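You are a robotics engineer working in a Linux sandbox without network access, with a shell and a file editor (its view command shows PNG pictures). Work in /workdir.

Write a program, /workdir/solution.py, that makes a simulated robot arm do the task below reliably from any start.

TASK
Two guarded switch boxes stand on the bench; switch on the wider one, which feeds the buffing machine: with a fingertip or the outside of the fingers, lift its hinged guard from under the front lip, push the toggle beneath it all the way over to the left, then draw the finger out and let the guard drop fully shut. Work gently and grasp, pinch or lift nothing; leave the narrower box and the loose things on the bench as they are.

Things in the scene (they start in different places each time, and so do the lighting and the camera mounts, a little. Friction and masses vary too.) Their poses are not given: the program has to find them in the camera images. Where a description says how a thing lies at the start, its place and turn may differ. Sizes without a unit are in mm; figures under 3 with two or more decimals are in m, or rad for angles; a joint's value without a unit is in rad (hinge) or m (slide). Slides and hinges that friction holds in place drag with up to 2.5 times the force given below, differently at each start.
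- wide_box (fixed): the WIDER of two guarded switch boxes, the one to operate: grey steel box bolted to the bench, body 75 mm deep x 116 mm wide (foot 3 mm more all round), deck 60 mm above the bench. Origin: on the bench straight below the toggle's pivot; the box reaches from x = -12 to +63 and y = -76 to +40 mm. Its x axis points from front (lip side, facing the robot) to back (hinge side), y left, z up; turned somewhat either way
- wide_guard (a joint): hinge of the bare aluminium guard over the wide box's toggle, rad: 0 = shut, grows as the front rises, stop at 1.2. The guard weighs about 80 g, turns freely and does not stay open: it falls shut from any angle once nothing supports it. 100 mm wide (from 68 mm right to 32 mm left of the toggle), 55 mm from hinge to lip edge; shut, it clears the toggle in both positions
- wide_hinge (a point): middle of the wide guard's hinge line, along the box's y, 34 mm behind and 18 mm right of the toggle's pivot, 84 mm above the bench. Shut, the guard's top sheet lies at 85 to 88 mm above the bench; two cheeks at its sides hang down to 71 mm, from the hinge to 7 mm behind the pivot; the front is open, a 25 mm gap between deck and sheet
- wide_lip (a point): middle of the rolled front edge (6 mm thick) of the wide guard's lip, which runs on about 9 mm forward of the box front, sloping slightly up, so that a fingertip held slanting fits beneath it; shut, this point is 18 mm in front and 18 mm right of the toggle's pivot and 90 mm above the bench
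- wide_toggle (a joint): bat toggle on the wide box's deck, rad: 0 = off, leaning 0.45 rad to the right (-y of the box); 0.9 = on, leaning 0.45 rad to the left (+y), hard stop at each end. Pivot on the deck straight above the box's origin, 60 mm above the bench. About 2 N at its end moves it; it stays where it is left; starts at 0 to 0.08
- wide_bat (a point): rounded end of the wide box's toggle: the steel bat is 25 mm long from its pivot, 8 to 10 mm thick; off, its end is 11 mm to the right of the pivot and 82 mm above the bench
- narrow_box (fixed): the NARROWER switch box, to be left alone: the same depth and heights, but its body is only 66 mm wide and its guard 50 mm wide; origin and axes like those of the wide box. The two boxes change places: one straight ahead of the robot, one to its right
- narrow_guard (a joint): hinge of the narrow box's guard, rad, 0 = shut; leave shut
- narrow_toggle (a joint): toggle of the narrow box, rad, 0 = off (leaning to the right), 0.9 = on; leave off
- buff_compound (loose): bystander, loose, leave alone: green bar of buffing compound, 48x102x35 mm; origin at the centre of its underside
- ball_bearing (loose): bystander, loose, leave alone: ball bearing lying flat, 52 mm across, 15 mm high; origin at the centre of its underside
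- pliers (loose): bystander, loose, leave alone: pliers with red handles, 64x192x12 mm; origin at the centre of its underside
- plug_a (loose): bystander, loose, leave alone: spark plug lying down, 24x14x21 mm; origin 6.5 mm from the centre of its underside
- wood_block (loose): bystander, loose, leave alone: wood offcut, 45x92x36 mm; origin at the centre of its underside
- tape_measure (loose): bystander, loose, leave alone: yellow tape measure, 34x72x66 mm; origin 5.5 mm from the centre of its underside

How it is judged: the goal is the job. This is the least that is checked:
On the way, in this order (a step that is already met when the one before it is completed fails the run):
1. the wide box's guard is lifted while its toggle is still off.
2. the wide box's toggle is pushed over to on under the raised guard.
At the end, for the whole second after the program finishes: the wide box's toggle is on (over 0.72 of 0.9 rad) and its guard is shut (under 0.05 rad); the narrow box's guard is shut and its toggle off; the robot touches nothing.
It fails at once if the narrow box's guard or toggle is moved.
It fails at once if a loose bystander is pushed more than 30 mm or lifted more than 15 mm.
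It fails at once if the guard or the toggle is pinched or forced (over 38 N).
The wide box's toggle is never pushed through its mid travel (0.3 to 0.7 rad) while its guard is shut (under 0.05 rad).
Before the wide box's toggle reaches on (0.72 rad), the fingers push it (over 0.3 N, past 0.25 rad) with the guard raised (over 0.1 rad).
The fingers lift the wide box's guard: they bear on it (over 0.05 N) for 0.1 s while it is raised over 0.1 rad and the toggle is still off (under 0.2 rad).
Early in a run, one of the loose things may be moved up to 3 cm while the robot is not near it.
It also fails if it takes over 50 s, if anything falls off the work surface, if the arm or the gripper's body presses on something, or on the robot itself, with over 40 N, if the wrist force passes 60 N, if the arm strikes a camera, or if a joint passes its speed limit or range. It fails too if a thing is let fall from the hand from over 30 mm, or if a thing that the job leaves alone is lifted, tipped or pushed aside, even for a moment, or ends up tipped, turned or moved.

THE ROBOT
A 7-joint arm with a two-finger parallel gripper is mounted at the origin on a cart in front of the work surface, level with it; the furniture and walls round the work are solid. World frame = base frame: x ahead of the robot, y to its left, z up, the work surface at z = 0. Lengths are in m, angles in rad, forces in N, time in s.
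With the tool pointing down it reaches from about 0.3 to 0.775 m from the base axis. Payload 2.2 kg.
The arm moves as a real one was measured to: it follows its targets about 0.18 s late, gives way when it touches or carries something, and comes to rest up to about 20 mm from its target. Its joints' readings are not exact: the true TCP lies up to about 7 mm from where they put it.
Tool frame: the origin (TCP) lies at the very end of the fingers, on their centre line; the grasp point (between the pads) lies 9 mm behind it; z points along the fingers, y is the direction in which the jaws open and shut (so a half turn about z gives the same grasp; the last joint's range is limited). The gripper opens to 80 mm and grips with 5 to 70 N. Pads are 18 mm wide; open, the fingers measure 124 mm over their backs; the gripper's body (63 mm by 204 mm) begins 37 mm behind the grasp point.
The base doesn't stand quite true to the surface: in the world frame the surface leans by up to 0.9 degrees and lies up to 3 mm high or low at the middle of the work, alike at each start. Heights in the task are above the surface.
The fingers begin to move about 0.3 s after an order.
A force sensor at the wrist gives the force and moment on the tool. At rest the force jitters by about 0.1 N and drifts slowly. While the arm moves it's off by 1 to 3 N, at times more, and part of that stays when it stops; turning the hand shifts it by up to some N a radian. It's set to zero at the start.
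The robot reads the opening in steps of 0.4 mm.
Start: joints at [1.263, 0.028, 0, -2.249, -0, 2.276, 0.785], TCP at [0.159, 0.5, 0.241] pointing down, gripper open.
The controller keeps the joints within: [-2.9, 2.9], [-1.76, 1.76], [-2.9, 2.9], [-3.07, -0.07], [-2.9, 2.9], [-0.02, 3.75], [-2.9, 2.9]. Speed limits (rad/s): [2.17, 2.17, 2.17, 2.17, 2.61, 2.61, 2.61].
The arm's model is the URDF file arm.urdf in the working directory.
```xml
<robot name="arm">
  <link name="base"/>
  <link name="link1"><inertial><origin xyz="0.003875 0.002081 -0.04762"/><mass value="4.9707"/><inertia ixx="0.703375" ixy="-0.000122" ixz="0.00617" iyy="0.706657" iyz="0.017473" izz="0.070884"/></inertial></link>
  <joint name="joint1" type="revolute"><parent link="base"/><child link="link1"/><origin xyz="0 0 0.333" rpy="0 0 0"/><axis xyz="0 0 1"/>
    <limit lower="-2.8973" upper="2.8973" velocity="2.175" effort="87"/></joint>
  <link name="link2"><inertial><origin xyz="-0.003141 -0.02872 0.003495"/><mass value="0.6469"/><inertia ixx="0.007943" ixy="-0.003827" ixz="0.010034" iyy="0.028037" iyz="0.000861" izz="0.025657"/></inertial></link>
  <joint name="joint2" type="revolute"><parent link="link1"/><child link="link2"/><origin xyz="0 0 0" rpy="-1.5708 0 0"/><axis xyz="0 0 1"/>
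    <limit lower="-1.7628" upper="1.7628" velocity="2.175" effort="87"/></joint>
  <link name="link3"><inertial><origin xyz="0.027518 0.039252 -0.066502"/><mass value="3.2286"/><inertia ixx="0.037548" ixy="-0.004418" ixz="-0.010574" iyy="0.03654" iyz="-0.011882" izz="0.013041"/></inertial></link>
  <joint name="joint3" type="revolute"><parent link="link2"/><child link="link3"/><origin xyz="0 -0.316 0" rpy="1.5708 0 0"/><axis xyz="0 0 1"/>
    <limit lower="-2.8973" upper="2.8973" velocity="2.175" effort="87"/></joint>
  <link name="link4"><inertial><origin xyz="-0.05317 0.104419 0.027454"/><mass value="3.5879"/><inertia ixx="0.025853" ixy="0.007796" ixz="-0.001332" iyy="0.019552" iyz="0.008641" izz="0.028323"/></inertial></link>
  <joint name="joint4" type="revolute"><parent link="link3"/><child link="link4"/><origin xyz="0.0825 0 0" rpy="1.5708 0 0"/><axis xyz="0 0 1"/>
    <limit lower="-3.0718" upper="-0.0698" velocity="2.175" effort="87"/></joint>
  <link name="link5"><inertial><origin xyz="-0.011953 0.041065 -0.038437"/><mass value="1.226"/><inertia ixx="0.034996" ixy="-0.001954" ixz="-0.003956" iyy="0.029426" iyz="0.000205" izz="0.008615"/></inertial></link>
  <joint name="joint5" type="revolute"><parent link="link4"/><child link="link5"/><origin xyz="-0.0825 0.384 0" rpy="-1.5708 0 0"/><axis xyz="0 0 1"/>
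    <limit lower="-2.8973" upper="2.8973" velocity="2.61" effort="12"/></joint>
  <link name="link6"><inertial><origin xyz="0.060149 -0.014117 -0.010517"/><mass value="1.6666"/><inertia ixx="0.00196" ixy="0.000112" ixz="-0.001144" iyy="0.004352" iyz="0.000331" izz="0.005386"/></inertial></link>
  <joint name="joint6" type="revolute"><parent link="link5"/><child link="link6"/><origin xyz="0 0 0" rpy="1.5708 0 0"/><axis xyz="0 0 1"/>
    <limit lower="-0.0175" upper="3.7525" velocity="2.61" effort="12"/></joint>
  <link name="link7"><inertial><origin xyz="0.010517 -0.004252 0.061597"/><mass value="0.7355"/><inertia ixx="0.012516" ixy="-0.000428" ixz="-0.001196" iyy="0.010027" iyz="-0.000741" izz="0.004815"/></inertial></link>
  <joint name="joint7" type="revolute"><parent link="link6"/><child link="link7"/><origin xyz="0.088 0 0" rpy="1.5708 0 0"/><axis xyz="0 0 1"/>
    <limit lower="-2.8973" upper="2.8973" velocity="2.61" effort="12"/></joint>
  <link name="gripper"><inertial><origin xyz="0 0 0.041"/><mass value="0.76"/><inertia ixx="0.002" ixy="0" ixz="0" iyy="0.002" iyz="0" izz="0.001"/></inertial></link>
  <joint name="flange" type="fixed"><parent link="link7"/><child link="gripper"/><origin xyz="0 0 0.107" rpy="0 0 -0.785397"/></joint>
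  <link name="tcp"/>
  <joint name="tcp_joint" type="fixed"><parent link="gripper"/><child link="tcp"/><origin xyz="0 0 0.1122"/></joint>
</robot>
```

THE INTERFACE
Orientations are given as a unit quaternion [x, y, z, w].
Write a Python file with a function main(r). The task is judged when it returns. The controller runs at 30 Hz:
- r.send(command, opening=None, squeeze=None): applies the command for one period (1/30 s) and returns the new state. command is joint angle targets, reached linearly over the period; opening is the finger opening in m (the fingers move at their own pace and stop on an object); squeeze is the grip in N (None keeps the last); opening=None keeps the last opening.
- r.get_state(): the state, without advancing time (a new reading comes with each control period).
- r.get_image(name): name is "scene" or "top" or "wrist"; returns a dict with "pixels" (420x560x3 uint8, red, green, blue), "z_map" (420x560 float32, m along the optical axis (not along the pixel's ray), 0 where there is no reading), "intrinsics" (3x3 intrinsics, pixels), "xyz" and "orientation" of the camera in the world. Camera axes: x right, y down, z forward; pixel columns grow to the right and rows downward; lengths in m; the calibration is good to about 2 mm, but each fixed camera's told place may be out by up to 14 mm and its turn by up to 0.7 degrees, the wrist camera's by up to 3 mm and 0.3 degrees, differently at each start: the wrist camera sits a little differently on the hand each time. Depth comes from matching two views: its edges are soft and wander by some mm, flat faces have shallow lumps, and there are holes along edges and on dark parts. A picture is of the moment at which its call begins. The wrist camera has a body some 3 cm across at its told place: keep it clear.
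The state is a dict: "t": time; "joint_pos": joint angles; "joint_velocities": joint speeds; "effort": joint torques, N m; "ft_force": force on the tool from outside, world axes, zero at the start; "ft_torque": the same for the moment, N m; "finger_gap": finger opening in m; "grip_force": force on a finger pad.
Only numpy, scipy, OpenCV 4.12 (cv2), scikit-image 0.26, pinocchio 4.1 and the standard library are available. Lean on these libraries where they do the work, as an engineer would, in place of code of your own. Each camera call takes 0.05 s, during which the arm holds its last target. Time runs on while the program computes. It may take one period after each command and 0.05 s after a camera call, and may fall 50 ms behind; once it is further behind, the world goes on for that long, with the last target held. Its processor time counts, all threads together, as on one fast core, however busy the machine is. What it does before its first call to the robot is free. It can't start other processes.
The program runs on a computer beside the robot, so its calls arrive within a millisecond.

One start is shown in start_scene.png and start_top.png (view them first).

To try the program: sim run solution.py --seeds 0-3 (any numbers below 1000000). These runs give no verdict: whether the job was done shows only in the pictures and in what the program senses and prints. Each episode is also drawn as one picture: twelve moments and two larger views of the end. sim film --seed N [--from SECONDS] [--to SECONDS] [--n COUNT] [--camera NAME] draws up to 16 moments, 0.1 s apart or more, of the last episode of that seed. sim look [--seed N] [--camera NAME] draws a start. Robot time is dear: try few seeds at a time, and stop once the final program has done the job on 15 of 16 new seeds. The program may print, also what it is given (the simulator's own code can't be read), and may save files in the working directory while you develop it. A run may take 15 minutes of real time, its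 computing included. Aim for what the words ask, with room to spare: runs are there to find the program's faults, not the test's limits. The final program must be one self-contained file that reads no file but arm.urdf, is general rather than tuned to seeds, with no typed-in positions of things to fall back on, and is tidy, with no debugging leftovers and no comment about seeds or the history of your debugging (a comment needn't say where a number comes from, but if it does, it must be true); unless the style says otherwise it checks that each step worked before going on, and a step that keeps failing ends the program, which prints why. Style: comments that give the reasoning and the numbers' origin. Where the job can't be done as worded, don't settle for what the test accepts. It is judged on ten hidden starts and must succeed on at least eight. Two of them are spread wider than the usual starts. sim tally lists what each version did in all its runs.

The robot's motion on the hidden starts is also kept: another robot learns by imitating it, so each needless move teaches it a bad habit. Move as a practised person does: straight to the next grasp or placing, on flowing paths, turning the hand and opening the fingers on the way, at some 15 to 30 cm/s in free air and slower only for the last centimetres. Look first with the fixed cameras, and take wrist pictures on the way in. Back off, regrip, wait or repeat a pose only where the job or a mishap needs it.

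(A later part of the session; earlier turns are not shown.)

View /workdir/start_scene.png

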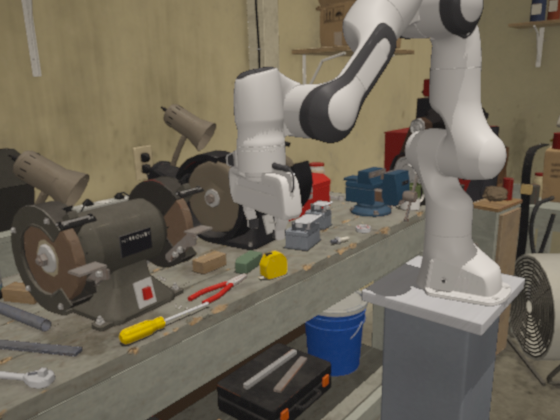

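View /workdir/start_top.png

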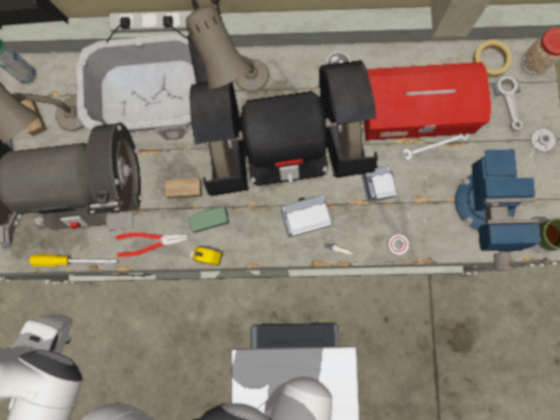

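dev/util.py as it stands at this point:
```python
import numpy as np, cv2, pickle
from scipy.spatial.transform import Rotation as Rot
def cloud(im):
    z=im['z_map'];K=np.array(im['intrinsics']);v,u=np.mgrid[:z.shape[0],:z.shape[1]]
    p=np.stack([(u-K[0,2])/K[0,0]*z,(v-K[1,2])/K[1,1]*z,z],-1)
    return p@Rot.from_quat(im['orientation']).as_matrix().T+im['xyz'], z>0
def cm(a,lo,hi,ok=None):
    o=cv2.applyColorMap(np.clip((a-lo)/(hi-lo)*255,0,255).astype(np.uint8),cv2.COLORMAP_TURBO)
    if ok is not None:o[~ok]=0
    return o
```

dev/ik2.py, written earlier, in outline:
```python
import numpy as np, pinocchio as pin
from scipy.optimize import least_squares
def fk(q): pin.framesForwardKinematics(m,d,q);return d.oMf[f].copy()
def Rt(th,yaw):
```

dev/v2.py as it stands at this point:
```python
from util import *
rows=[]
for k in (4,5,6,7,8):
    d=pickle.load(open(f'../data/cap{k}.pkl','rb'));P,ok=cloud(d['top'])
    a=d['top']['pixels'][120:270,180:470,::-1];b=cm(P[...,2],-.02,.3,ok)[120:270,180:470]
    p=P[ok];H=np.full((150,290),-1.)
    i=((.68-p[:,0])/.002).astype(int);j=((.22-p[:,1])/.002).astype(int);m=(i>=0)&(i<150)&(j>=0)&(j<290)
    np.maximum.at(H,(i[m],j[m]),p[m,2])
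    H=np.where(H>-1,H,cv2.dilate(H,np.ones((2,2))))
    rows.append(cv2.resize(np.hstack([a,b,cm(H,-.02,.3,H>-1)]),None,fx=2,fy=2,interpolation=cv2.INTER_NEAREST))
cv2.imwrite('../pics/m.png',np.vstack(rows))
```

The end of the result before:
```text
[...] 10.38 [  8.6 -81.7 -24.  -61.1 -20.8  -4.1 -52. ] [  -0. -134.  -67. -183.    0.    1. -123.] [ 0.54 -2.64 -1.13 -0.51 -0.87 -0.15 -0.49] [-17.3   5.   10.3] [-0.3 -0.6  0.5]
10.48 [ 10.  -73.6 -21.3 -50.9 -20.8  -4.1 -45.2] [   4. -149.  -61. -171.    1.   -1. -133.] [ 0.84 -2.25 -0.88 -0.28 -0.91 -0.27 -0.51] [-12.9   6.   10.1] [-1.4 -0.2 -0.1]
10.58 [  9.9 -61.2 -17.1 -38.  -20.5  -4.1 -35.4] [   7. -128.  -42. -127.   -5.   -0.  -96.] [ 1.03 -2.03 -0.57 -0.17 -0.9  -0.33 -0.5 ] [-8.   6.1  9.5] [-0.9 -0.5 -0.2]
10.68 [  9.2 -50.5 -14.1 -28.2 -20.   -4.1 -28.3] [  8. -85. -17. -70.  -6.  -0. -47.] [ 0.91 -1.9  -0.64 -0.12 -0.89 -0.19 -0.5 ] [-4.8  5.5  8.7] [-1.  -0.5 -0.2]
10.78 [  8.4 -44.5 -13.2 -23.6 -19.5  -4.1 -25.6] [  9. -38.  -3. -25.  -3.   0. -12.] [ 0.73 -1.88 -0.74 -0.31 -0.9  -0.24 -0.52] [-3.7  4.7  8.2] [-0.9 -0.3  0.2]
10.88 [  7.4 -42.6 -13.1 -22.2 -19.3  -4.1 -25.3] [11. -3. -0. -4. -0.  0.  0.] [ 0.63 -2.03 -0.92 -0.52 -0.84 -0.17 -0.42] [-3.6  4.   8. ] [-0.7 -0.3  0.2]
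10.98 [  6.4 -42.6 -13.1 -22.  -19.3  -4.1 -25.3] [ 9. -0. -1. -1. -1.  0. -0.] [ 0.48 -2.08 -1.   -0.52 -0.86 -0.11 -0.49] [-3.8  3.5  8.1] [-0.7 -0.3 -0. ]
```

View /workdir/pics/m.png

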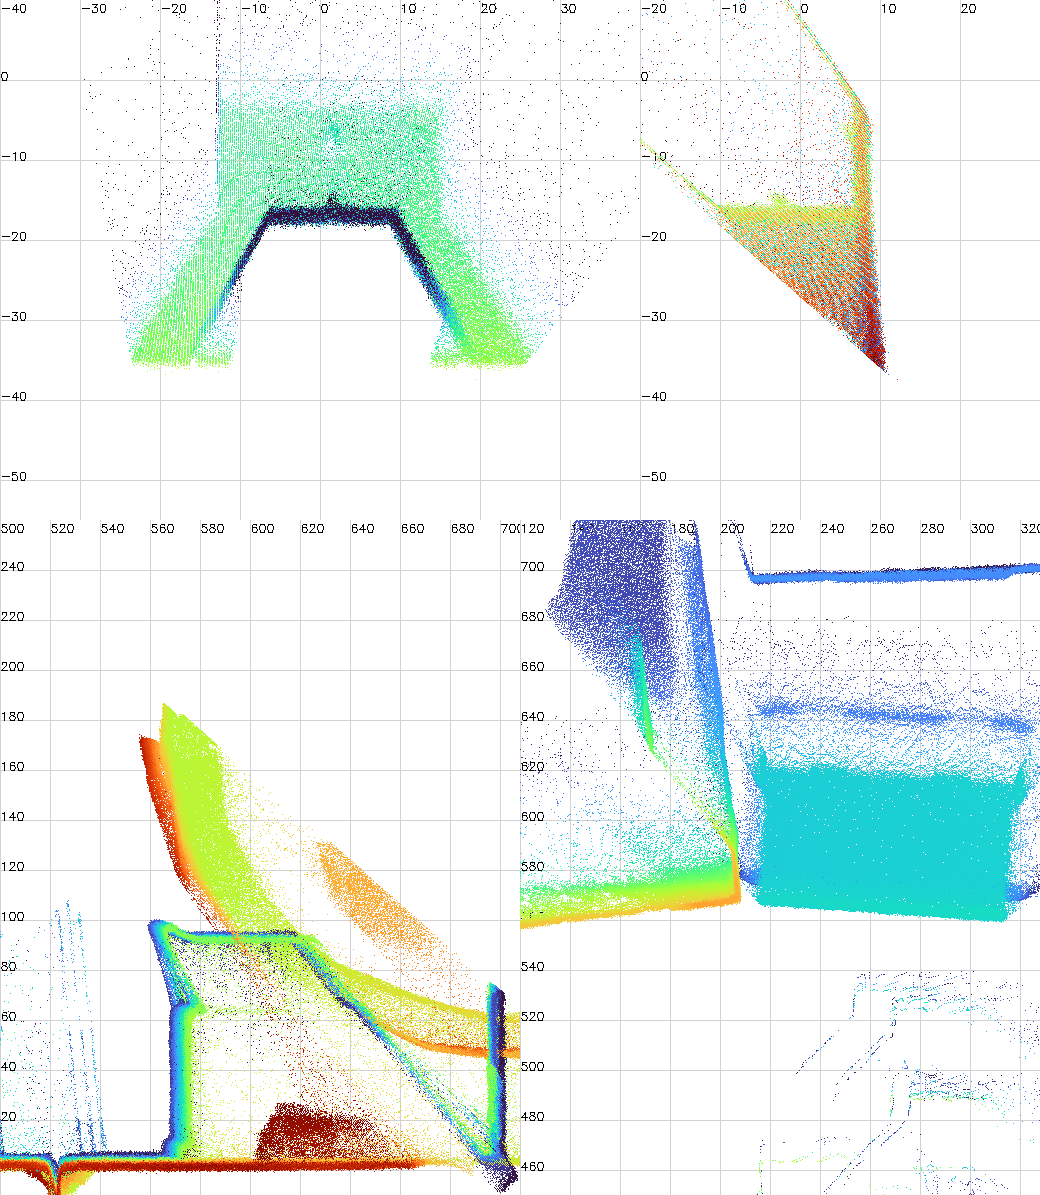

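```bash
cd /workdir/dev; cat > fit.py <<'E'
from util import *
from ik2 import fk,m,d as dd,f
import pinocchio as pin,sys
from scipy.optimize import least_squares
np.set_printoptions(precision=3,suppress=True,linewidth=200)
d=pickle.load(open('../data/sur0.pkl','rb'))
L=d['log'];qc=np.array([q for q,s in L]);q=np.array([s['joint_pos'] for _,s in L]);v=np.array([s['joint_velocities'] for _,s in L]);tau=np.array([s['effort'] for _,s in L]);t=np.array([s['t'] for _,s in L])
qc=np.clip(qc,m.lowerPositionLimit,m.upperPositionLimit)
g=np.array([pin.computeGeneralizedGravity(m,dd,x).copy() for x in q]);y=tau-g
idx=np.r_[3:40,78:len(L)]
for off in(0,-.1122,-.2192):
 for dl in(0,.25,.5,1,1.5):
  A=[];b=[]
  for i in idx:
    J=pin.computeFrameJacobian(m,dd,q[i],f,pin.LOCAL_WORLD_ALIGNED).copy();r=fk(q[i]).rotation[:,2]*off;J[:3]-=pin.skew(r)@J[3:]
    k=int(dl);e=qc[i-k]+(dl-k)*(qc[i-k-1]-qc[i-k])-q[i]
    A.append(np.c_[np.diag(e),J[:3].T@J[:3]@e,J[3:].T@J[3:]@e,-np.diag(v[i]),-J[:3].T@J[:3]@v[i],-J[3:].T@J[3:]@v[i],np.eye(7)]);b.append(y[i])
  A=np.vstack(A);b=np.hstack(b);x=np.linalg.lstsq(A,b,rcond=None)[0];print(off,dl,'%.3f'%np.std(A@x-b),x[:9].round(1),x[9:18].round(1),x[18:].round(2))
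a=np.gradient(v,t,axis=0);res=np.array([tau[i]-pin.rnea(m,dd,q[i],v[i],a[i]) for i in range(len(L))])
for j in range(7):
    k=idx[abs(v[idx,j])>.02];A=np.c_[np.sign(v[k,j]),v[k,j],a[k,j],np.ones(len(k))];x=np.linalg.lstsq(A,res[k,j],rcond=None)[0];print(j,x,np.std(A@x-res[k,j]))
E
OMP_NUM_THREADS=1 python3 fit.py
```

```text
0 0 0.249 [ 37.8  31.7  44.9  16.2  30.6  31.6  10.9 211.9   2.6] [ 8.   6.8  7.7  4.9  4.4  4.2  0.9 26.8  0.7] [ 0.09 -0.24  0.02  0.09  0.08  0.01  0.16]
0 0.25 0.232 [ 40.   32.3  47.8  16.9  32.   32.   11.8 223.    2.9] [ 8.1  6.8  8.1  5.   4.6  4.1  1.2 27.1  0.7] [ 0.12 -0.22  0.04  0.05  0.07  0.01  0.15]
0 0.5 0.215 [ 42.   32.9  51.   17.6  33.5  32.4  12.6 234.8   3.2] [ 8.   6.7  8.4  5.1  4.8  3.9  1.4 27.4  0.6] [ 0.14 -0.19  0.05  0.    0.07  0.02  0.13]
0 1 0.184 [ 44.4  33.9  58.2  18.8  36.2  32.9  14.  260.3   3.9] [ 7.4  6.6  9.1  5.2  5.   3.5  1.7 27.8  0.5] [ 0.17 -0.14  0.08 -0.1   0.05  0.03  0.1 ]
0 1.5 0.164 [ 44.4  34.6  64.8  19.8  37.9  33.   14.8 284.2   4.8] [ 6.4  6.4  9.5  5.1  4.9  3.   1.7 27.3  0.5] [ 0.18 -0.09  0.1  -0.19  0.04  0.04  0.07]
-0.1122 0 0.215 [ 38.9  25.2  32.1  17.9  28.9  25.1   7.3 283.2   8.4] [ 7.9  5.8  4.8  5.1  3.2  3.6  0.2 39.6  2.2] [ 0.19 -0.21  0.13  0.16  0.04 -0.03  0.14]
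-0.1122 0.25 0.193 [ 40.6  25.8  34.3  18.7  30.2  25.3   7.9 297.5   9.1] [ 7.8  5.8  5.1  5.2  3.4  3.5  0.4 39.4  2.2] [ 0.22 -0.18  0.15  0.12  0.03 -0.02  0.13]
-0.1122 0.5 0.170 [ 42.   26.3  36.6  19.6  31.4  25.3   8.4 312.2  10. ] [ 7.6  5.9  5.4  5.4  3.5  3.3  0.6 39.1  2.2] [ 0.24 -0.15  0.17  0.08  0.02 -0.02  0.11]
-0.1122 1 0.122 [ 43.5  27.4  42.   21.3  33.4  25.2   9.4 342.4  11.8] [ 6.9  5.9  6.   5.6  3.7  2.9  1.  37.9  2.2] [ 0.28 -0.09  0.21 -0.01  0.   -0.01  0.07]
-0.1122 1.5 0.084 [ 42.7  28.5  47.1  22.8  34.5  24.8   9.8 367.9  13.6] [ 5.8  5.9  6.4  5.7  3.4  2.4  1.  35.4  2.1] [ 0.3  -0.03  0.24 -0.09 -0.02 -0.01  0.03]
-0.2192 0 0.248 [ 47.   22.8  26.4  27.1  27.6  15.8   5.7 230.   10. ] [ 9.3  5.6  3.4  6.6  2.2  2.6 -0.3 30.4  2.8] [ 0.22 -0.32 -0.01  0.4   0.03 -0.07  0.15]
-0.2192 0.25 0.232 [ 48.7  23.7  28.9  28.5  28.8  15.9   6.3 235.4  10.7] [ 9.2  5.7  3.7  6.8  2.4  2.5 -0.  28.7  2.8] [ 0.25 -0.3  -0.01  0.38  0.03 -0.07  0.14]
-0.2192 0.5 0.217 [ 50.   24.7  31.7  30.   29.9  16.    6.9 240.6  11.5] [ 8.9  5.9  4.1  7.   2.5  2.4  0.2 26.9  2.8] [ 0.26 -0.28 -0.    0.36  0.02 -0.07  0.12]
-0.2192 1 0.189 [ 51.3  26.8  37.9  33.1  31.9  16.3   8.  250.3  13.1] [ 8.   6.1  4.9  7.4  2.7  2.3  0.6 23.   2.7] [ 0.29 -0.24  0.    0.32  0.01 -0.06  0.08]
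-0.2192 1.5 0.174 [ 50.3  28.8  43.3  35.7  33.1  16.4   8.7 258.   14.6] [ 6.7  6.3  5.4  7.4  2.5  2.1  0.7 19.2  2.6] [ 0.29 -0.21  0.01  0.28 -0.   -0.05  0.05]
0 [ 0.755  0.09   0.128 -0.232] 0.0677364440326804
1 [ 1.165  0.515  0.19  -1.179] 0.17122306240268828
2 [ 0.661  0.204  0.245 -0.286] 0.20270545477117777
3 [ 0.99  -0.189 -0.043  0.55 ] 0.14719328499135426
4 [ 0.809 -0.124  0.107  0.011] 0.05405216920516763
5 [0.552 0.002 0.076 0.065] 0.042480340944856906
6 [ 0.509  0.031  0.04  -0.006] 0.03622715646700216
```

```bash
cd /workdir/dev; sed -i 's/for off in(0,-.1122,-.2192)/for off in(-.1122,)/; s/for dl in(0,.25,.5,1,1.5)/for dl in(1.5,1.75,2,2.25,2.5,3)/; s/idx=np.r_\[3:40,78:len(L)\]/idx=np.array([i for i in np.r_[5:40,78:len(L)] if t[i]-t[i-4]<.14])/' fit.py; cat >> fit.py <<'E'
Kq=np.array([40,30,50,25,35,25,10.]);Dq=np.array([4,6,5,5,3,2,1.])
A=[];b=[]
for i in idx:
    J=pin.computeFrameJacobian(m,dd,q[i],m.getFrameId('gripper'),pin.LOCAL_WORLD_ALIGNED)
    K=np.diag(Kq)+J.T@np.diag([400]*3+[15]*3)@J;D=np.diag(Dq)+J.T@np.diag([37]*3+[2]*3)@J
    A.append(np.c_[np.array([K@(qc[i-k]-q[i]) for k in range(6)]).T,-D@v[i],np.eye(7)]);b.append(y[i])
A=np.vstack(A);b=np.hstack(b);x=np.linalg.lstsq(A,b,rcond=None)[0];print(x,(A@x-b).reshape(-1,7).std(0))
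E
OMP_NUM_THREADS=1 python3 fit.py
```

```text
-0.1122 1.5 0.078 [ 43.8  28.7  46.8  22.9  34.5  25.1   9.9 368.3  13.4] [ 5.9  6.   6.3  5.7  3.5  2.5  1.1 35.5  2.1] [ 0.31 -0.04  0.24 -0.09 -0.02 -0.01  0.03]
-0.1122 1.75 0.064 [ 42.7  29.2  49.5  23.7  34.9  24.8  10.  381.2  14.4] [ 5.2  6.   6.5  5.7  3.3  2.3  1.  34.   2. ] [ 0.31 -0.01  0.25 -0.13 -0.03 -0.    0.02]
-0.1122 2 0.060 [ 41.2  29.7  52.1  24.4  35.   24.5   9.9 393.4  15.3] [ 4.5  5.9  6.6  5.7  3.1  2.   1.  32.3  1.9] [ 0.31  0.02  0.27 -0.17 -0.04  0.    0.  ]
-0.1122 2.25 0.067 [ 39.6  30.2  54.   24.9  35.   24.3   9.8 403.   16.1] [ 3.8  5.8  6.6  5.6  2.8  1.8  0.9 30.2  1.8] [ 0.31  0.03  0.28 -0.21 -0.05  0.   -0.01]
-0.1122 2.5 0.082 [ 37.9  30.6  55.8  25.4  34.8  24.    9.6 411.7  16.8] [ 3.2  5.7  6.5  5.5  2.4  1.6  0.7 28.   1.7] [ 0.3   0.05  0.29 -0.24 -0.06  0.   -0.02]
-0.1122 3 0.124 [ 33.7  31.4  58.7  26.1  34.1  23.7   8.8 425.5  18. ] [ 1.8  5.4  6.1  5.2  1.7  1.2  0.3 23.   1.5] [ 0.27  0.07  0.3  -0.29 -0.08  0.01 -0.03]
0 [ 0.754  0.083  0.132 -0.231] 0.06379517889792219
1 [ 1.181  0.441  0.22  -1.169] 0.1624582316827364
2 [ 0.661  0.203  0.246 -0.287] 0.20424016544388132
3 [ 0.992 -0.172 -0.059  0.549] 0.14575601727847598
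4 [ 0.809 -0.13   0.108  0.011] 0.05471221597336343
5 [ 0.553 -0.     0.073  0.066] 0.04353639856259268
6 [ 0.509  0.04   0.039 -0.005] 0.03729285155966679
[ 17.859 -71.105 108.744 -73.913  19.556  -0.197   0.939   0.255  -0.024   0.206  -0.115  -0.031  -0.009   0.029] [0.089 0.107 0.17  0.131 0.062 0.06  0.052]
```

```bash
cd /workdir; cat > solution.py <<'E'
"""Switch on the wider of two guarded switch boxes.

The shut fingers, held slanting, scoop the guard up by its lip and slide in to the right of the toggle.
With the guard riding on their upper side they push the toggle left to its stop, then draw out so that the
guard slides down them and shuts. The top camera finds the box; wrist pictures on the way in place it exactly.

Lengths are in m. "Box frame" is the task's: origin on the bench below the toggle, x to the back, y left.
"""
import os

for _name in ("OMP_NUM_THREADS", "OPENBLAS_NUM_THREADS"):
    os.environ[_name] = "1"  # the time of all threads counts against the control period

import cv2
import numpy as np
import pinocchio as pin
from scipy.interpolate import CubicSpline
from scipy.ndimage import gaussian_filter1d
from scipy.optimize import least_squares
from scipy.spatial.distance import cdist
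from scipy.spatial.transform import Rotation

cv2.setNumThreads(1)

PERIOD = 1 / 30
TRIES = 3

# ---- The wide box, from the task's description (box frame)
GUARD_WIDTH, GUARD_DEPTH = 0.100, 0.055
GUARD_MID_Y = -0.018
LIP_EDGE_X = -0.021
GUARD_HEIGHT = 0.089           # between the sheet's top (88 mm) and the middle of the lip (90 mm)
SHEET_TOP = 0.088
HINGE_X, HINGE_Z = 0.034, 0.084
BALL_Z = 0.079                 # centre of the bat's rounded end: 78 mm at the stops, 80 mm upright
BAT_OFF_Y = -0.0137            # right side of the bat when off: 20 mm * sin(0.45) + 5 mm radius
BAT_ON_Y = 0.001               # right side of its shaft when on, at the height of the finger's lower edge

# ---- The shut fingers (tool frame)
TIP_HALF_WIDTH = 0.014         # across both fingertips, measured in wrist pictures
PAD_HALF_WIDTH = 0.009         # the pads are 18 mm wide...
PAD_LENGTH = 0.018             # ...and as long, their middle lying 9 mm behind the TCP

# ---- The arm's own controller, fitted to logged targets, angles and torques: a joint spring and a
# Cartesian spring at the flange, each with a damper, working against dry friction in the joints.
JOINT_STIFFNESS = np.array([40, 30, 50, 25, 35, 25, 10.0])
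JOINT_DAMPING = np.array([4, 6, 5, 5, 3, 2, 1.0])
FLANGE_STIFFNESS = np.array([400] * 3 + [15.0] * 3)
FLANGE_DAMPING = np.array([37] * 3 + [2.0] * 3)
JOINT_FRICTION = np.array([0.75, 1.15, 0.66, 1.0, 0.8, 0.55, 0.5])
ROTOR_INERTIA = 0.1
LEAD = 3 * PERIOD              # a target is reached over one period and acts two periods later

# With the elbow straight up, joint 6 runs out of range before the fingers slant enough at a near box.
# Leaning the elbow to the left and rolling the forearm over leaves room; this posture seeds that family.
ROLLED_POSTURE = np.array([1.2, 0.9, -1.0, -2.5, 2.3, 2.5, -0.9])

# ---- Speeds (m/s) and forces (N)
FREE_SPEED, NEAR_SPEED, CONTACT_SPEED, PUSH_SPEED = 0.28, 0.12, 0.055, 0.03
ACCELERATION = 0.45
SNAG_FORCE = 10.0              # the guard weighs 0.8 N and the sensor errs by about 3 N in motion
STOP_FORCE = 14.0              # the stiffest toggle (5 N at its end) takes 11 N half way down the bat


class Failure(Exception):
    """A step did not work."""


# ---------------------------------------------------------------------------------------------- kinematics

MODEL = pin.buildModelFromUrdf(os.path.join(os.path.dirname(os.path.abspath(__file__)), "arm.urdf"))
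DATA = MODEL.createData()
TCP, FLANGE = MODEL.getFrameId("tcp"), MODEL.getFrameId("gripper")
LOWER, UPPER = MODEL.lowerPositionLimit, MODEL.upperPositionLimit


def tcp_pose(q):
    pin.framesForwardKinematics(MODEL, DATA, q)
    return DATA.oMf[TCP].copy()


def jacobian(q, frame=TCP):
    return pin.computeFrameJacobian(MODEL, DATA, q, frame, pin.LOCAL_WORLD_ALIGNED)


def pose_error(goal, q):
    pose = tcp_pose(q)
    return np.r_[goal.translation - pose.translation, pin.log3(goal.rotation @ pose.rotation.T)]


def solve_ik(goal, q, steps=3, centring=0.0):
    """Newton steps from q; `centring` spends the spare freedom on keeping away from the joint limits."""
    for _ in range(steps):
        jac = jacobian(q)
        away = centring * (np.maximum(q - LOWER, 0.05) ** -2 - np.maximum(UPPER - q, 0.05) ** -2)
        step = away + jac.T @ np.linalg.solve(jac @ jac.T + 1e-6 * np.eye(6), pose_error(goal, q) - jac @ away)
        q = q + step * 0.2 / max(np.abs(step).max(), 0.2)
    return q


def to_frame(pose, points):
    """World points in the frame `pose`."""
    return (points - pose.translation) @ pose.rotation


def smoothstep(u):
    u = np.clip(u, 0, 1)
    return u * u * (3 - 2 * u)


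# ---------------------------------------------------------------------------------------------- perception

class View:
    """A depth picture as world points, with the camera moved by `shift` from its told place."""

    def __init__(self, image, stride=1, shift=0.0):
        depth = cv2.medianBlur(image["z_map"], 3)[::stride, ::stride]  # drops single stray readings
        k = np.asarray(image["intrinsics"])
        v, u = np.indices(depth.shape) * stride
        rays = np.dstack([(u - k[0, 2]) / k[0, 0], (v - k[1, 2]) / k[1, 1], np.ones(depth.shape)])
        self.rays = rays @ Rotation.from_quat(image["orientation"]).as_matrix().T
        self.eye = np.asarray(image["xyz"]) + shift
        self.points = self.eye + self.rays * depth[..., None]
        self.valid = depth > 0


def fit_plane(points, bands):
    """Slopes and offset of z = ax + by + c through the bulk of the points, in ever narrower bands."""
    if len(points) < 50:
        raise Failure("too few depth readings")
    design = np.c_[points[:, :2], np.ones(len(points))]
    plane = np.array([0, 0, np.median(points[:, 2])])
    for band in bands:
        near = np.abs(points[:, 2] - design @ plane) < band
        plane = np.linalg.lstsq(design[near], points[near, 2], rcond=None)[0]
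    return plane


def bench_frame(view, region):
    """A frame lying in the bench, with the world's heading, from the pixels in `region`."""
    points = view.points[region & view.valid & (np.abs(view.points[..., 2]) < 0.04)]
    a, b, c = fit_plane(points[::len(points) // 3000 + 1], (0.015, 0.008, 0.004))
    return pin.SE3(pin.exp3(np.array([b, -a, 0.0])), np.array([0, 0, c]))


def guard_patches(view, bench, region, kernel):
    """Flat patches at guard height, each as (its pixels' places, its outline) in the bench frame.

    Soft depth edges smear points along their rays, so places come from where the rays cut the guard's
    plane. Outline made by the picture's border or by something taller is not the guard's and is left out.
    """
    height = to_frame(bench, view.points)[..., 2]
    eye, rays = to_frame(bench, view.eye), view.rays @ bench.rotation
    square = np.ones((kernel, kernel), np.uint8)
    mask = (region & view.valid & (np.abs(height - GUARD_HEIGHT) < 0.012)).astype(np.uint8)
    mask = cv2.morphologyEx(mask, cv2.MORPH_CLOSE, np.ones((3, 3), np.uint8))
    mask = cv2.morphologyEx(mask, cv2.MORPH_OPEN, square)
    hidden = (view.valid & (height > GUARD_HEIGHT + 0.02)).astype(np.uint8)
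    hidden[[0, -1]] = hidden[:, [0, -1]] = 1
    hidden = cv2.dilate(hidden, square) > 0
    patches = []
    for contour in cv2.findContours(mask, cv2.RETR_EXTERNAL, cv2.CHAIN_APPROX_NONE)[0]:
        u, v = contour[:, 0].T
        outline = eye[:2] + rays[v, u, :2] * ((GUARD_HEIGHT - eye[2]) / rays[v, u, 2])[:, None]
        patches.append((outline.astype(np.float32), ~hidden[v, u]))
    return patches


def fit_guard(outline, start, tolerance):
    """Box frame (in the bench frame) that lays the guard's lip edge and sides on an outline.

    `start` is a first guess at (x, y, turn). The back third is left out: the hinge brackets are there.
    """
    def local(p):
        c, s = np.cos(p[2]), np.sin(p[2])
        return ((outline - p[:2]) @ np.array([[c, -s], [s, c]])).T

    def misses(p):
        x, y = local(p)
        return np.maximum(LIP_EDGE_X - x, np.abs(y - GUARD_MID_Y) - GUARD_WIDTH / 2)

    p = np.asarray(start, float)
    for scale in (4 * tolerance, tolerance):
        front = local(p)[0] < 0.015
        if front.sum() < 20:
            raise Failure("too little of the guard is in view")
        p = least_squares(lambda p: misses(p)[front], p, loss="cauchy", f_scale=scale,
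                          x_scale=[0.01, 0.01, 0.2], ftol=1e-4, max_nfev=15).x
    fitting = front & (np.abs(misses(p)) < 2 * tolerance)
    x, y = local(p)[:, fitting]
    # Most of the lip fixes depth and turn; a good piece of one side fixes the place along it.
    if fitting.sum() < 0.5 * front.sum() or np.ptp(y) < 0.6 * GUARD_WIDTH or np.ptp(x) < 0.015:
        raise Failure("the outline in view does not match the wide guard")
    return pin.SE3(pin.rpy.rpyToMatrix(0, 0, p[2]), np.array([p[0], p[1], 0.0]))


def guess_from_centre(outline, turn):
    centre = np.array(cv2.minAreaRect(outline)[0])
    offset = pin.rpy.rpyToMatrix(0, 0, turn)[:2, :2] @ [LIP_EDGE_X + GUARD_DEPTH / 2, GUARD_MID_Y]
    return np.r_[centre - offset, turn]


def survey(image):
    """The wide box's rough frame, and all else that stands on the bench as (x, y, height) columns.

    The top camera's told place is worse than the bench's, so the bench is taken to lie at z = 0.
    """
    view = View(image)
    reach = np.linalg.norm(view.points[..., :2], axis=-1)
    region = (reach > 0.3) & (reach < 0.85) & (view.points[..., 0] > 0.27)  # ahead of the arm's start
    bench = bench_frame(view, region)
    guards = []
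    for outline, own in guard_patches(view, bench, region, kernel=7):
        corners = cv2.boxPoints(cv2.minAreaRect(outline * 1000)) / 1000
        short, long = sorted((corners[1] - corners[0], corners[2] - corners[1]), key=np.linalg.norm)
        # Guards stand free and are 55 mm deep. The narrow one is about square; the wide one, even
        # with a quarter hidden by the buffer's hood, is over 70 mm long.
        if own.mean() > 0.6 and 0.038 < np.linalg.norm(short) < 0.07 and 0.07 < np.linalg.norm(long) < 0.12:
            turn = np.arctan2(short[1], abs(short[0])) if short[0] > 0 else np.arctan2(-short[1], -short[0])
            guards.append((cv2.contourArea(outline), outline, own, turn))
    if not guards:
        raise Failure("the top camera shows no wide guard")
    _, outline, own, turn = max(guards, key=lambda guard: guard[0])
    box = fit_guard(outline[own], guess_from_centre(outline, turn), tolerance=0.003)

    columns = to_frame(bench, view.points[::2, ::2][(region & view.valid)[::2, ::2]])
    x, y, z = to_frame(box, columns).T
    itself = (np.abs(x - 0.02) < 0.055) & (np.abs(y - GUARD_MID_Y) < 0.07) & (z < 0.11)
    return box, columns[(z > 0.04) & ~itself & (np.hypot(x, y) < 0.3)]


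def camera_shift(image, hand):
    """How far the wrist camera sits from its told place (tool frame), from how it sees the shut fingertips."""
    view = View(image)
    x, y, z = to_frame(hand, view.points[view.valid & (image["z_map"] < 0.14)]).T
    side = (np.abs(x - PAD_HALF_WIDTH) < 0.005) & (np.abs(z + PAD_LENGTH / 2) < 0.003) & (np.abs(y) < 0.02)
    heel = (np.abs(x) < 0.003) & (np.abs(z + PAD_LENGTH) < 0.006) & (np.abs(y) < 0.004)
    if side.sum() < 200 or heel.sum() < 50:
        raise Failure("the wrist camera does not show the shut fingertips")
    seen = [np.median(x[side]), np.mean(np.percentile(y[side], [5, 95])), np.median(z[heel])]
    return np.array([PAD_HALF_WIDTH, 0, -PAD_LENGTH]) - seen


def locate(view, hand, box):
    """The box frame from a wrist view of the shut guard, given a frame good to some 3 cm."""
    points = to_frame(box, view.points)
    tool = to_frame(hand, view.points)
    fingers = (tool[..., 2] < 0.003) & (np.abs(tool[..., 0]) < 0.016)
    bench = bench_frame(view, np.hypot(points[..., 0], points[..., 1]) < 0.2)
    region = (np.abs(points[..., 0] - 0.007) < 0.07) & (np.abs(points[..., 1] - GUARD_MID_Y) < 0.095) & ~fingers
    patches = guard_patches(view, bench, region, kernel=5)
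    if not patches:
        raise Failure("the wrist camera shows no guard")
    outline, own = max(patches, key=lambda patch: cv2.contourArea(patch[0]))
    turn = pin.rpy.matrixToRpy(bench.actInv(box).rotation)[2]
    box = bench * fit_guard(outline[own], guess_from_centre(outline, turn), tolerance=0.001)
    # Heights count from the guard itself, which is seen from closer than the bench.
    x, y, z = to_frame(box, view.points[view.valid]).T
    sheet = (np.abs(x - 0.01) < 0.015) & (np.abs(y - GUARD_MID_Y) < 0.04) & (np.abs(z - SHEET_TOP) < 0.01)
    if sheet.sum() < 100:
        raise Failure("too little of the guard is in view")
    return box * pin.SE3(np.eye(3), np.array([0, 0, np.median(z[sheet]) - SHEET_TOP]))


def guard_angle(view, box):
    """The guard's opening, from the part of its sheet 20 to 42 mm from the hinge."""
    x, y, z = to_frame(box, view.points[view.valid]).T
    radius = np.hypot(HINGE_X - x, z - HINGE_Z)
    sheet = (radius > 0.02) & (radius < 0.042) & (np.abs(y - GUARD_MID_Y) < 0.04) & (x < HINGE_X) & (z > 0.08)
    if sheet.sum() < 100:
        raise Failure("the wrist camera does not show the guard")
    angles = np.arctan2(z - HINGE_Z, HINGE_X - x)[sheet] - np.arcsin((SHEET_TOP - HINGE_Z) / radius[sheet])
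    return np.median(angles)


# ------------------------------------------------------------------------------------------------ planning

class Stroke:
    """The hand's attitude and the TCP's way points for the job, in the box frame."""

    def __init__(self, slant, roll):
        along = np.array([np.cos(slant), 0, -np.sin(slant)])
        upper = np.array([np.sin(slant), 0, np.cos(slant)])  # the camera's side of the hand
        self.rotation = np.c_[upper, np.cross(along, upper), along] @ pin.rpy.rpyToMatrix(0, 0, roll)
        left = -TIP_HALF_WIDTH * self.rotation[:, 1]

        # The bat's ball meets the finger's left face 6 mm from its end and 7 mm from its lower edge. That
        # keeps the finger 10 mm above the deck and the lip about 5 mm short of the gripper's body.
        def pushing(y):
            return np.array([0, y, BALL_Z]) + 0.006 * along + 0.002 * upper - left

        self.touching, self.pushed = pushing(BAT_OFF_Y), pushing(BAT_ON_Y)
        self.beside = pushing(BAT_OFF_Y - 0.009)

        # Places of the fingertips' upper edge (its higher end, if the hand is rolled) as TCP places.
        def edge(x, z, y=self.beside[1]):
            return np.array([x, y, z]) - (PAD_HALF_WIDTH + TIP_HALF_WIDTH * abs(np.sin(roll))) * upper

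        # From here the wrist camera sees the whole guard, and the top camera's error cannot cause a knock.
        self.gate = edge(-0.085, 0.135)
        # In 9 mm below the lip, then up with it before sliding in: a level thrust could wedge on it.
        self.way_in = [(edge(-0.045, 0.084), NEAR_SPEED), (edge(-0.024, 0.077), 0.08),
                       (edge(-0.010, 0.078), CONTACT_SPEED), (edge(-0.006, 0.092), CONTACT_SPEED),
                       (self.beside - 0.013 * along, CONTACT_SPEED), (self.beside, CONTACT_SPEED)]
        # Out level, 4 mm off the bat: the lip slides down the fingers and the guard is shut when they leave.
        self.released = pushing(BAT_ON_Y - 0.004)
        y = self.released[1]
        self.way_out = [(edge(-0.004, 0.081, y), CONTACT_SPEED), (edge(-0.024, 0.078, y), CONTACT_SPEED),
                        (edge(-0.060, 0.095, y), NEAR_SPEED)]

    def pose(self, position):
        return pin.SE3(self.rotation, np.asarray(position, float))


def arm_spheres(q):
    """Centres and radii of spheres that roughly cover the gripper's body, the wrist camera and the wrist."""
    hand = tcp_pose(q)
    spheres = [(hand, (0, y, z), r) for y in np.linspace(-0.08, 0.08, 9) for z, r in ((-0.066, 0.025), (-0.1, 0.03))]
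    spheres += [(hand, (0.074, -0.014, -0.093), 0.02), (hand, (0, 0, -0.15), 0.055), (hand, (0, 0, -0.21), 0.06),
                (DATA.oMi[5], (0, 0, 0), 0.06), (DATA.oMi[5], (0, 0.075, 0), 0.06)]
    return np.array([pose.act(np.array(c, float)) for pose, c, _ in spheres]), np.array([s[2] for s in spheres])


def clearance(q, columns):
    centres, radii = arm_spheres(q)
    above = np.maximum(centres[:, 2:] - columns[:, 2], 0)
    return (np.hypot(cdist(centres[:, :2], columns[:, :2]), above) - radii[:, None]).min(initial=1.0)


def choose_stroke(box, columns):
    """The stroke, and a posture for it, that keeps the hand off the buffer's hood and the other box.

    A 48 degree slant holds the guard open by nearly 0.5 rad. A flatter or rolled hand is taken only to
    gain room, up to 20 mm of it.
    """
    best, q = None, ROLLED_POSTURE
    for slant in (48, 44, 40):
        for roll in (0, -6, -12, 6):
            stroke = Stroke(np.radians(slant), np.radians(roll))
            front = box * stroke.pose(stroke.way_in[1][0])
            q = solve_ik(front, q, steps=15 if best else 60, centring=0.02)
            q = solve_ik(front, q)
            postures = [q] + [solve_ik(box * stroke.pose(p), q) for p in (stroke.beside, stroke.pushed)]
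            if np.linalg.norm(pose_error(front, q)) > 1e-3 or min((q - LOWER).min(), (UPPER - q).min()) < 0.12:
                continue
            room = min(clearance(posture, columns) for posture in postures)
            score = min(room, 0.02) - 0.0003 * (48 - slant + abs(roll))
            if best is None or score > best[0]:
                best = score, stroke, q, room
    if best is None:
        raise Failure("the wide box is out of reach")
    return best[1:]


def timed_path(start, legs, top_speed=np.inf):
    """Places one period apart, from rest to rest, along (point, speed) legs with their corners rounded."""
    corners = np.array([start] + [point for point, _ in legs])
    marks = np.r_[0, np.cumsum(np.linalg.norm(np.diff(corners, axis=0), axis=1))]
    s = np.linspace(0, marks[-1], 600)
    limit = np.minimum([speed for _, speed in legs], top_speed)[np.searchsorted(marks[1:-1], s)]
    limit[[0, -1]] = 0
    # The fastest profile that can reach each limit from either side at the allowed acceleration.
    gain = 2 * ACCELERATION * s
    speed = np.sqrt(np.minimum(np.minimum.accumulate(limit ** 2 - gain) + gain,
                               np.minimum.accumulate((limit ** 2 + gain)[::-1])[::-1] - gain).clip(0))
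    t = np.r_[0, np.cumsum(2 * np.diff(s) / (speed[1:] + speed[:-1]))]
    s = np.interp(np.arange(-3 * PERIOD, t[-1] + 4 * PERIOD, PERIOD), t, s)
    places = np.array([np.interp(s, marks, axis) for axis in corners.T]).T
    return gaussian_filter1d(places, 2, axis=0, mode="nearest")


def plan_reach(q_start, q_front, box, stroke):
    """One flowing joint path (a row per period) from the start, through the gate, to beside the toggle."""
    start = box.actInv(tcp_pose(q_start))
    # A curve that swings round the base, keeps its height over the bench and leads into the way in.
    span = np.linalg.norm(stroke.gate - start.translation)
    round_base = box.rotation.T @ np.cross(tcp_pose(q_start).translation, [0, 0, 1])
    onward = stroke.way_in[0][0] - stroke.gate
    handles = [start.translation, start.translation + 0.35 * span * round_base / np.linalg.norm(round_base),
               stroke.gate - 0.6 * onward + [0, 0.1 * span, 0.02], stroke.gate]
    u = np.linspace(0, 1, 30)[1:, None]
    curve = sum(w * u ** i * (1 - u) ** (3 - i) * p for i, (w, p) in enumerate(zip((1, 3, 3, 1), handles)))
    legs = [(point, FREE_SPEED) for point in curve] + stroke.way_in
    turn = pin.log3(start.rotation.T @ stroke.rotation)

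    top_speed = FREE_SPEED
    for _ in range(4):
        places = timed_path(start.translation, legs, top_speed)
        arrival = np.linalg.norm(places - stroke.way_in[0][0], axis=1).argmin()
        knots = np.unique(np.r_[np.arange(0, len(places) - 2, 4), len(places) - 1])
        progress = smoothstep(knots / arrival)
        goals = [box * pin.SE3(start.rotation @ pin.exp3(turn * part), places[i]) for i, part in zip(knots, progress)]
        guess = q_start + progress[:, None] * (q_front - q_start)
        path = CubicSpline(knots, smooth_joint_path(goals, guess, progress), bc_type="clamped")(np.arange(len(places)))
        haste = (np.abs(np.diff(path, axis=0)) / PERIOD / MODEL.velocityLimit).max()
        if haste < 0.7:
            return path, places
        top_speed *= 0.65 / haste
    raise Failure("found no path to the box within the joints' speed limits")


def smooth_joint_path(goals, guess, progress):
    """Joint angles through the goal poses that accelerate least and stay off the limits (Gauss-Newton).

    Poses count loosely in free air (progress < 1) and strictly at the box. The first row stays as it is.
    """
    n = len(goals)
    bend = np.diff(np.eye(n)[np.r_[0, :n, n - 1]], 2, axis=0)  # repeated ends: at rest before and after
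    stiffness = np.kron(bend.T @ bend, np.eye(7))
    q = guess.copy()
    for _ in range(12):
        hessian, gradient = stiffness.copy(), -stiffness @ q.ravel()
        for i, goal in enumerate(goals):
            jac, rows = jacobian(q[i]), slice(7 * i, 7 * i + 7)
            weights = np.repeat([1.0, 0.01], 3) * (1 + 300 * progress[i] ** 20)
            excess = np.clip(q[i], LOWER + 0.2, UPPER - 0.2) - q[i]
            hold = 0.001 * progress[i] ** 20
            hessian[rows, rows] += jac.T * weights @ jac + np.diag((excess != 0) + hold + 1e-4)
            gradient[rows] += jac.T * weights @ pose_error(goal, q[i]) + excess + hold * (guess[i] - q[i])
        q[1:] += np.linalg.solve(hessian[7:, 7:], gradient[7:]).reshape(-1, 7).clip(-0.3, 0.3)
    return q


# -------------------------------------------------------------------------------------------------- motion

class Servo:
    """Makes the soft, late arm follow a stream of joint angles to a millimetre or two."""

    def __init__(self, robot):
        self.robot = robot
        self.state = robot.get_state()
        self.goal = np.array(self.state["joint_pos"])
        self.history = [(self.state["t"], self.goal)]
        self.velocity = np.zeros(7)
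        self.bias = np.zeros(7)  # integrated torque: the model's gravity error, and any load

    def step(self, goal, elapsed=PERIOD):
        """Aim for `goal`, due LEAD from now and `elapsed` after the last one."""
        state = self.robot.get_state()
        q, now = np.asarray(state["joint_pos"]), state["t"]
        velocity = (goal - self.goal) / elapsed
        acceleration = (velocity - self.velocity) / elapsed
        self.goal, self.velocity = goal, velocity
        self.history = self.history[-8:] + [(now + LEAD, goal)]
        times, goals = zip(*self.history)
        error = np.array([np.interp(now, times, joint) for joint in np.transpose(goals)]) - q

        jac = jacobian(goal, FLANGE)
        stiffness = np.diag(JOINT_STIFFNESS) + jac.T * FLANGE_STIFFNESS @ jac
        damping = np.diag(JOINT_DAMPING) + jac.T * FLANGE_DAMPING @ jac
        inertial = pin.rnea(MODEL, DATA, goal, velocity, acceleration) + ROTOR_INERTIA * acceleration
        inertial -= pin.computeGeneralizedGravity(MODEL, DATA, goal)
        # Friction is met in the direction each joint has to go, its remaining error included.
        friction = 0.9 * JOINT_FRICTION * np.tanh((velocity + 3 * error) / 0.015)
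        self.bias += 2.0 * PERIOD * stiffness @ error
        torque = damping @ velocity + inertial + friction + self.bias
        target = goal + 0.6 * error + np.linalg.solve(stiffness, torque)
        self.state = self.robot.send(np.clip(target, LOWER + 0.02, UPPER - 0.02), opening=0.0, squeeze=20.0)

    @property
    def hand(self):
        return tcp_pose(np.asarray(self.state["joint_pos"]))

    @property
    def force(self):
        return np.asarray(self.state["ft_force"])
E
cd dev; cat > t1.py <<'E'
import sys,pickle,time;sys.path.insert(0,'..')
from solution import *
np.set_printoptions(precision=3,suppress=True,linewidth=200)
for k in range(9):
    d=pickle.load(open(f'../data/cap{k}.pkl','rb'));t0=time.time()
    box,col=survey(d['top']);t1=time.time();st,q,room=choose_stroke(box,col);t2=time.time()
    path,pl=plan_reach(d['state']['joint_pos'],q,box,st);t3=time.time()
    P=np.array([tcp_pose(x).translation for x in path]);dev=np.linalg.norm(to_frame(box,P)-pl,axis=1)
    print(k,box.translation,'%.2f'%pin.rpy.matrixToRpy(box.rotation)[2],len(col),'slant %.0f roll %.0f'%(np.degrees(np.arcsin(-st.rotation[2,2])),np.degrees(np.arcsin(st.rotation[1,0]))),'room %.3f'%room,q,np.array([t1-t0,t2-t1,t3-t2]))
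    print('    T %.2f'%(len(path)/30),'haste %.2f'%(abs(np.diff(path,axis=0))*30/MODEL.velocityLimit).max(),'margin %.2f'%np.minimum(path-LOWER,UPPER-path).min(),'dev',dev.max().round(3),dev[-45:].max().round(4),'vmax %.2f'%(np.linalg.norm(np.diff(P,axis=0),axis=1).max()*30),'rmin %.2f'%np.hypot(P[:,0],P[:,1]).min(),'clear %.3f'%min(clearance(x,col) for x in path[::3]),'travel',abs(np.diff(path,axis=0)).sum(0)-abs(path[-1]-path[0]))
d=pickle.load(open('../data/sur0.pkl','rb'));box,col=survey(d['top'])
for s,im in d['ims']:
    hand=tcp_pose(s['joint_pos']);t0=time.time()
    try:
        sh=camera_shift(im,hand);t1=time.time();v=View(im,2,hand.rotation@sh);b=locate(v,hand,box);t2=time.time()
        print(sh*1000,b.translation*1000,np.degrees(pin.rpy.matrixToRpy(b.rotation)),'%.3f'%guard_angle(v,b),t1-t0,t2-t1)
        x,y,z=to_frame(b,v.points[v.valid]).T;k=(abs(x+.012)<.006)&(abs(y+.018)<.04)&(z>.012)&(z<.04);k2=(np.hypot(x,y)<.12)&(abs(z)<.006);print('   front',np.median(x[k])*1000,'bench',np.median(z[k2])*1000)
    except Failure as e:print(e)
E
python3 t1.py
```

```text
Traceback (most recent call last):
  File "/workdir/dev/t1.py", line 6, in <module>
    box,col=survey(d['top']);t1=time.time();st,q,room=choose_stroke(box,col);t2=time.time()
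            ~~~~~~^^^^^^^^^^
  File "/workdir/dev/../solution.py", line 224, in survey
    box = fit_guard(outline[own], guess_from_centre(outline, turn), tolerance=0.003)
                                  ~~~~~~~~~~~~~~~~~^^^^^^^^^^^^^^^
  File "/workdir/dev/../solution.py", line 199, in guess_from_centre
    offset = pin.rpy.rpyToMatrix(0, 0, turn)[:2, :2] @ [LIP_EDGE_X + GUARD_DEPTH / 2, GUARD_MID_Y]
             ~~~~~~~~~~~~~~~~~~~^^^^^^^^^^^^
Boost.Python.ArgumentError: Python argument types in
    None.rpyToMatrix(int, int, numpy.float32)
did not match C++ signature:
    rpyToMatrix(Eigen::MatrixBase<Eigen::Matrix<double, 3, 1, 0, 3, 1> > rpy)
    rpyToMatrix(double roll, double pitch, double yaw)
```

```bash
cd /workdir/dev; python3 - <<'E'
s=open('../solution.py').read()
s=s.replace("turn = np.arctan2(short[1], abs(short[0])) if short[0] > 0 else np.arctan2(-short[1], -short[0])","turn = float(np.arctan(short[1] / short[0]))  # of the two ways along it, the one away from the robot")
open('../solution.py','w').write(s)
E
python3 t1.py
```

```text
0 [0.475 0.068 0.   ] 0.01 3594 slant 48 roll 0 room 0.056 [ 1.703  1.026 -1.196 -2.654  2.609  2.485 -0.824] [0.23  0.15  0.122]
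    T 4.47 haste 0.61 margin 0.22 dev 0.075 0.0015 vmax 0.41 rmin 0.38 clear 0.068 travel [1.57  0.298 1.036 0.59  0.195 1.13  0.266]
1 [ 0.524 -0.247  0.   ] 0.07 4309 slant 48 roll 0 room 0.040 [ 0.252  0.622 -0.819 -2.263  2.028  2.37  -1.463] [0.176 0.221 0.137]
    T 5.63 haste 0.39 margin 0.20 dev 0.006 0.0005 vmax 0.29 rmin 0.41 clear 0.038 travel [0.658 0.699 0.153 1.256 0.035 1.109 0.339]
2 [ 0.478 -0.006  0.   ] -0.03 3542 slant 48 roll 0 room 0.086 [ 1.429  0.856 -1.204 -2.655  2.592  2.453 -1.101] [0.116 0.137 0.131]
    T 4.73 haste 0.55 margin 0.20 dev 0.093 0.0022 vmax 0.43 rmin 0.36 clear 0.099 travel [1.999 0.441 1.23  0.623 0.154 1.503 0.213]
3 [ 0.468 -0.2    0.   ] 0.19 3006 slant 48 roll 0 room 0.080 [ 0.373  0.526 -0.924 -2.453  2.003  2.295 -1.61 ] [0.112 0.164 0.132]
    T 5.47 haste 0.43 margin 0.19 dev 0.021 0.0006 vmax 0.30 rmin 0.39 clear 0.080 travel [1.068 0.79  0.307 1.009 0.022 0.902 0.311]
4 [ 0.599 -0.24   0.   ] -0.03 3955 slant 40 roll 6 room 0.000 [ 0.056  0.633 -0.543 -2.1    2.273  2.494 -1.69 ] [0.122 0.162 0.143]
    T 5.70 haste 0.42 margin 0.29 dev 0.004 0.0004 vmax 0.29 rmin 0.45 clear 0.003 travel [0.327 0.504 0.101 1.062 0.081 1.042 0.345]
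5 [ 0.556 -0.204  0.   ] 0.37 3985 slant 44 roll 0 room 0.021 [-0.002  0.575 -0.546 -2.16   1.833  2.315 -1.593] [0.176 0.352 0.191]
    T 5.60 haste 0.39 margin 0.26 dev 0.004 0.0005 vmax 0.28 rmin 0.42 clear 0.026 travel [0.454 0.647 0.061 1.13  0.019 0.994 0.177]
6 [ 0.575 -0.244  0.   ] 0.12 4492 slant 48 roll 6 room 0.021 [ 0.153  0.661 -0.692 -2.114  1.956  2.421 -1.504] [0.14  0.204 0.145]
    T 5.77 haste 0.38 margin 0.26 dev 0.004 0.0004 vmax 0.28 rmin 0.43 clear 0.027 travel [0.519 0.581 0.075 1.124 0.046 1.012 0.321]
7 [ 0.504 -0.157  0.   ] -0.20 3190 slant 48 roll 0 room 0.029 [ 0.851  0.707 -1.079 -2.488  2.467  2.495 -1.296] [0.106 0.175 0.133]
    T 5.23 haste 0.48 margin 0.21 dev 0.009 0.0007 vmax 0.29 rmin 0.39 clear 0.035 travel [0.747 0.586 0.047 0.963 0.285 1.355 1.176]
8 [0.441 0.148 0.   ] 0.01 3396 slant 48 roll 0 room 0.034 [ 2.033  1.161 -1.153 -2.669  2.584  2.601 -0.452] [0.093 0.145 0.082]
    T 4.17 haste 0.58 margin 0.25 dev 0.058 0.0006 vmax 0.34 rmin 0.37 clear 0.034 travel [1.008 0.204 0.69  0.481 0.245 1.18  0.298]
the wrist camera shows no guard
[ 1.265 -1.303 -1.063] [ 587.051 -248.197    6.007] [-0.97  -0.37  -3.563] -0.000 0.04746437072753906 0.04045295715332031
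   front -12.903847282804387 bench -0.6429388966408363
[ 1.302 -1.218 -1.101] [ 586.513 -248.215    5.947] [-0.926 -0.347 -4.291] -0.000 0.03560996055603027 0.03338479995727539
   front -13.016898867310443 bench -0.5837037789328045
[ 1.267 -1.187 -1.074] [ 586.525 -248.517    6.294] [-0.956 -0.403 -4.036] 0.000 0.04584026336669922 0.02868795394897461
   front -12.718654930049139 bench -0.5542143115824077
[ 1.287 -1.249 -1.069] [ 586.8   -248.319    6.382] [-0.965 -0.459 -3.74 ] 0.000 0.0316622257232666 0.0314335823059082
   front -12.895233845320673 bench -0.4874804629639242
[ 1.237 -1.136 -1.081] [ 586.577 -248.633    6.282] [-0.949 -0.427 -4.008] 0.001 0.033518075942993164 0.03430318832397461
   front -12.86820498406237 bench -0.5252474148319273
[ 1.269 -1.142 -1.094] [ 586.432 -248.057    6.072] [-0.938 -0.335 -3.934] -0.000 0.03626203536987305 0.02859187126159668
   front -12.991975839876067 bench -0.6174140155408663
```

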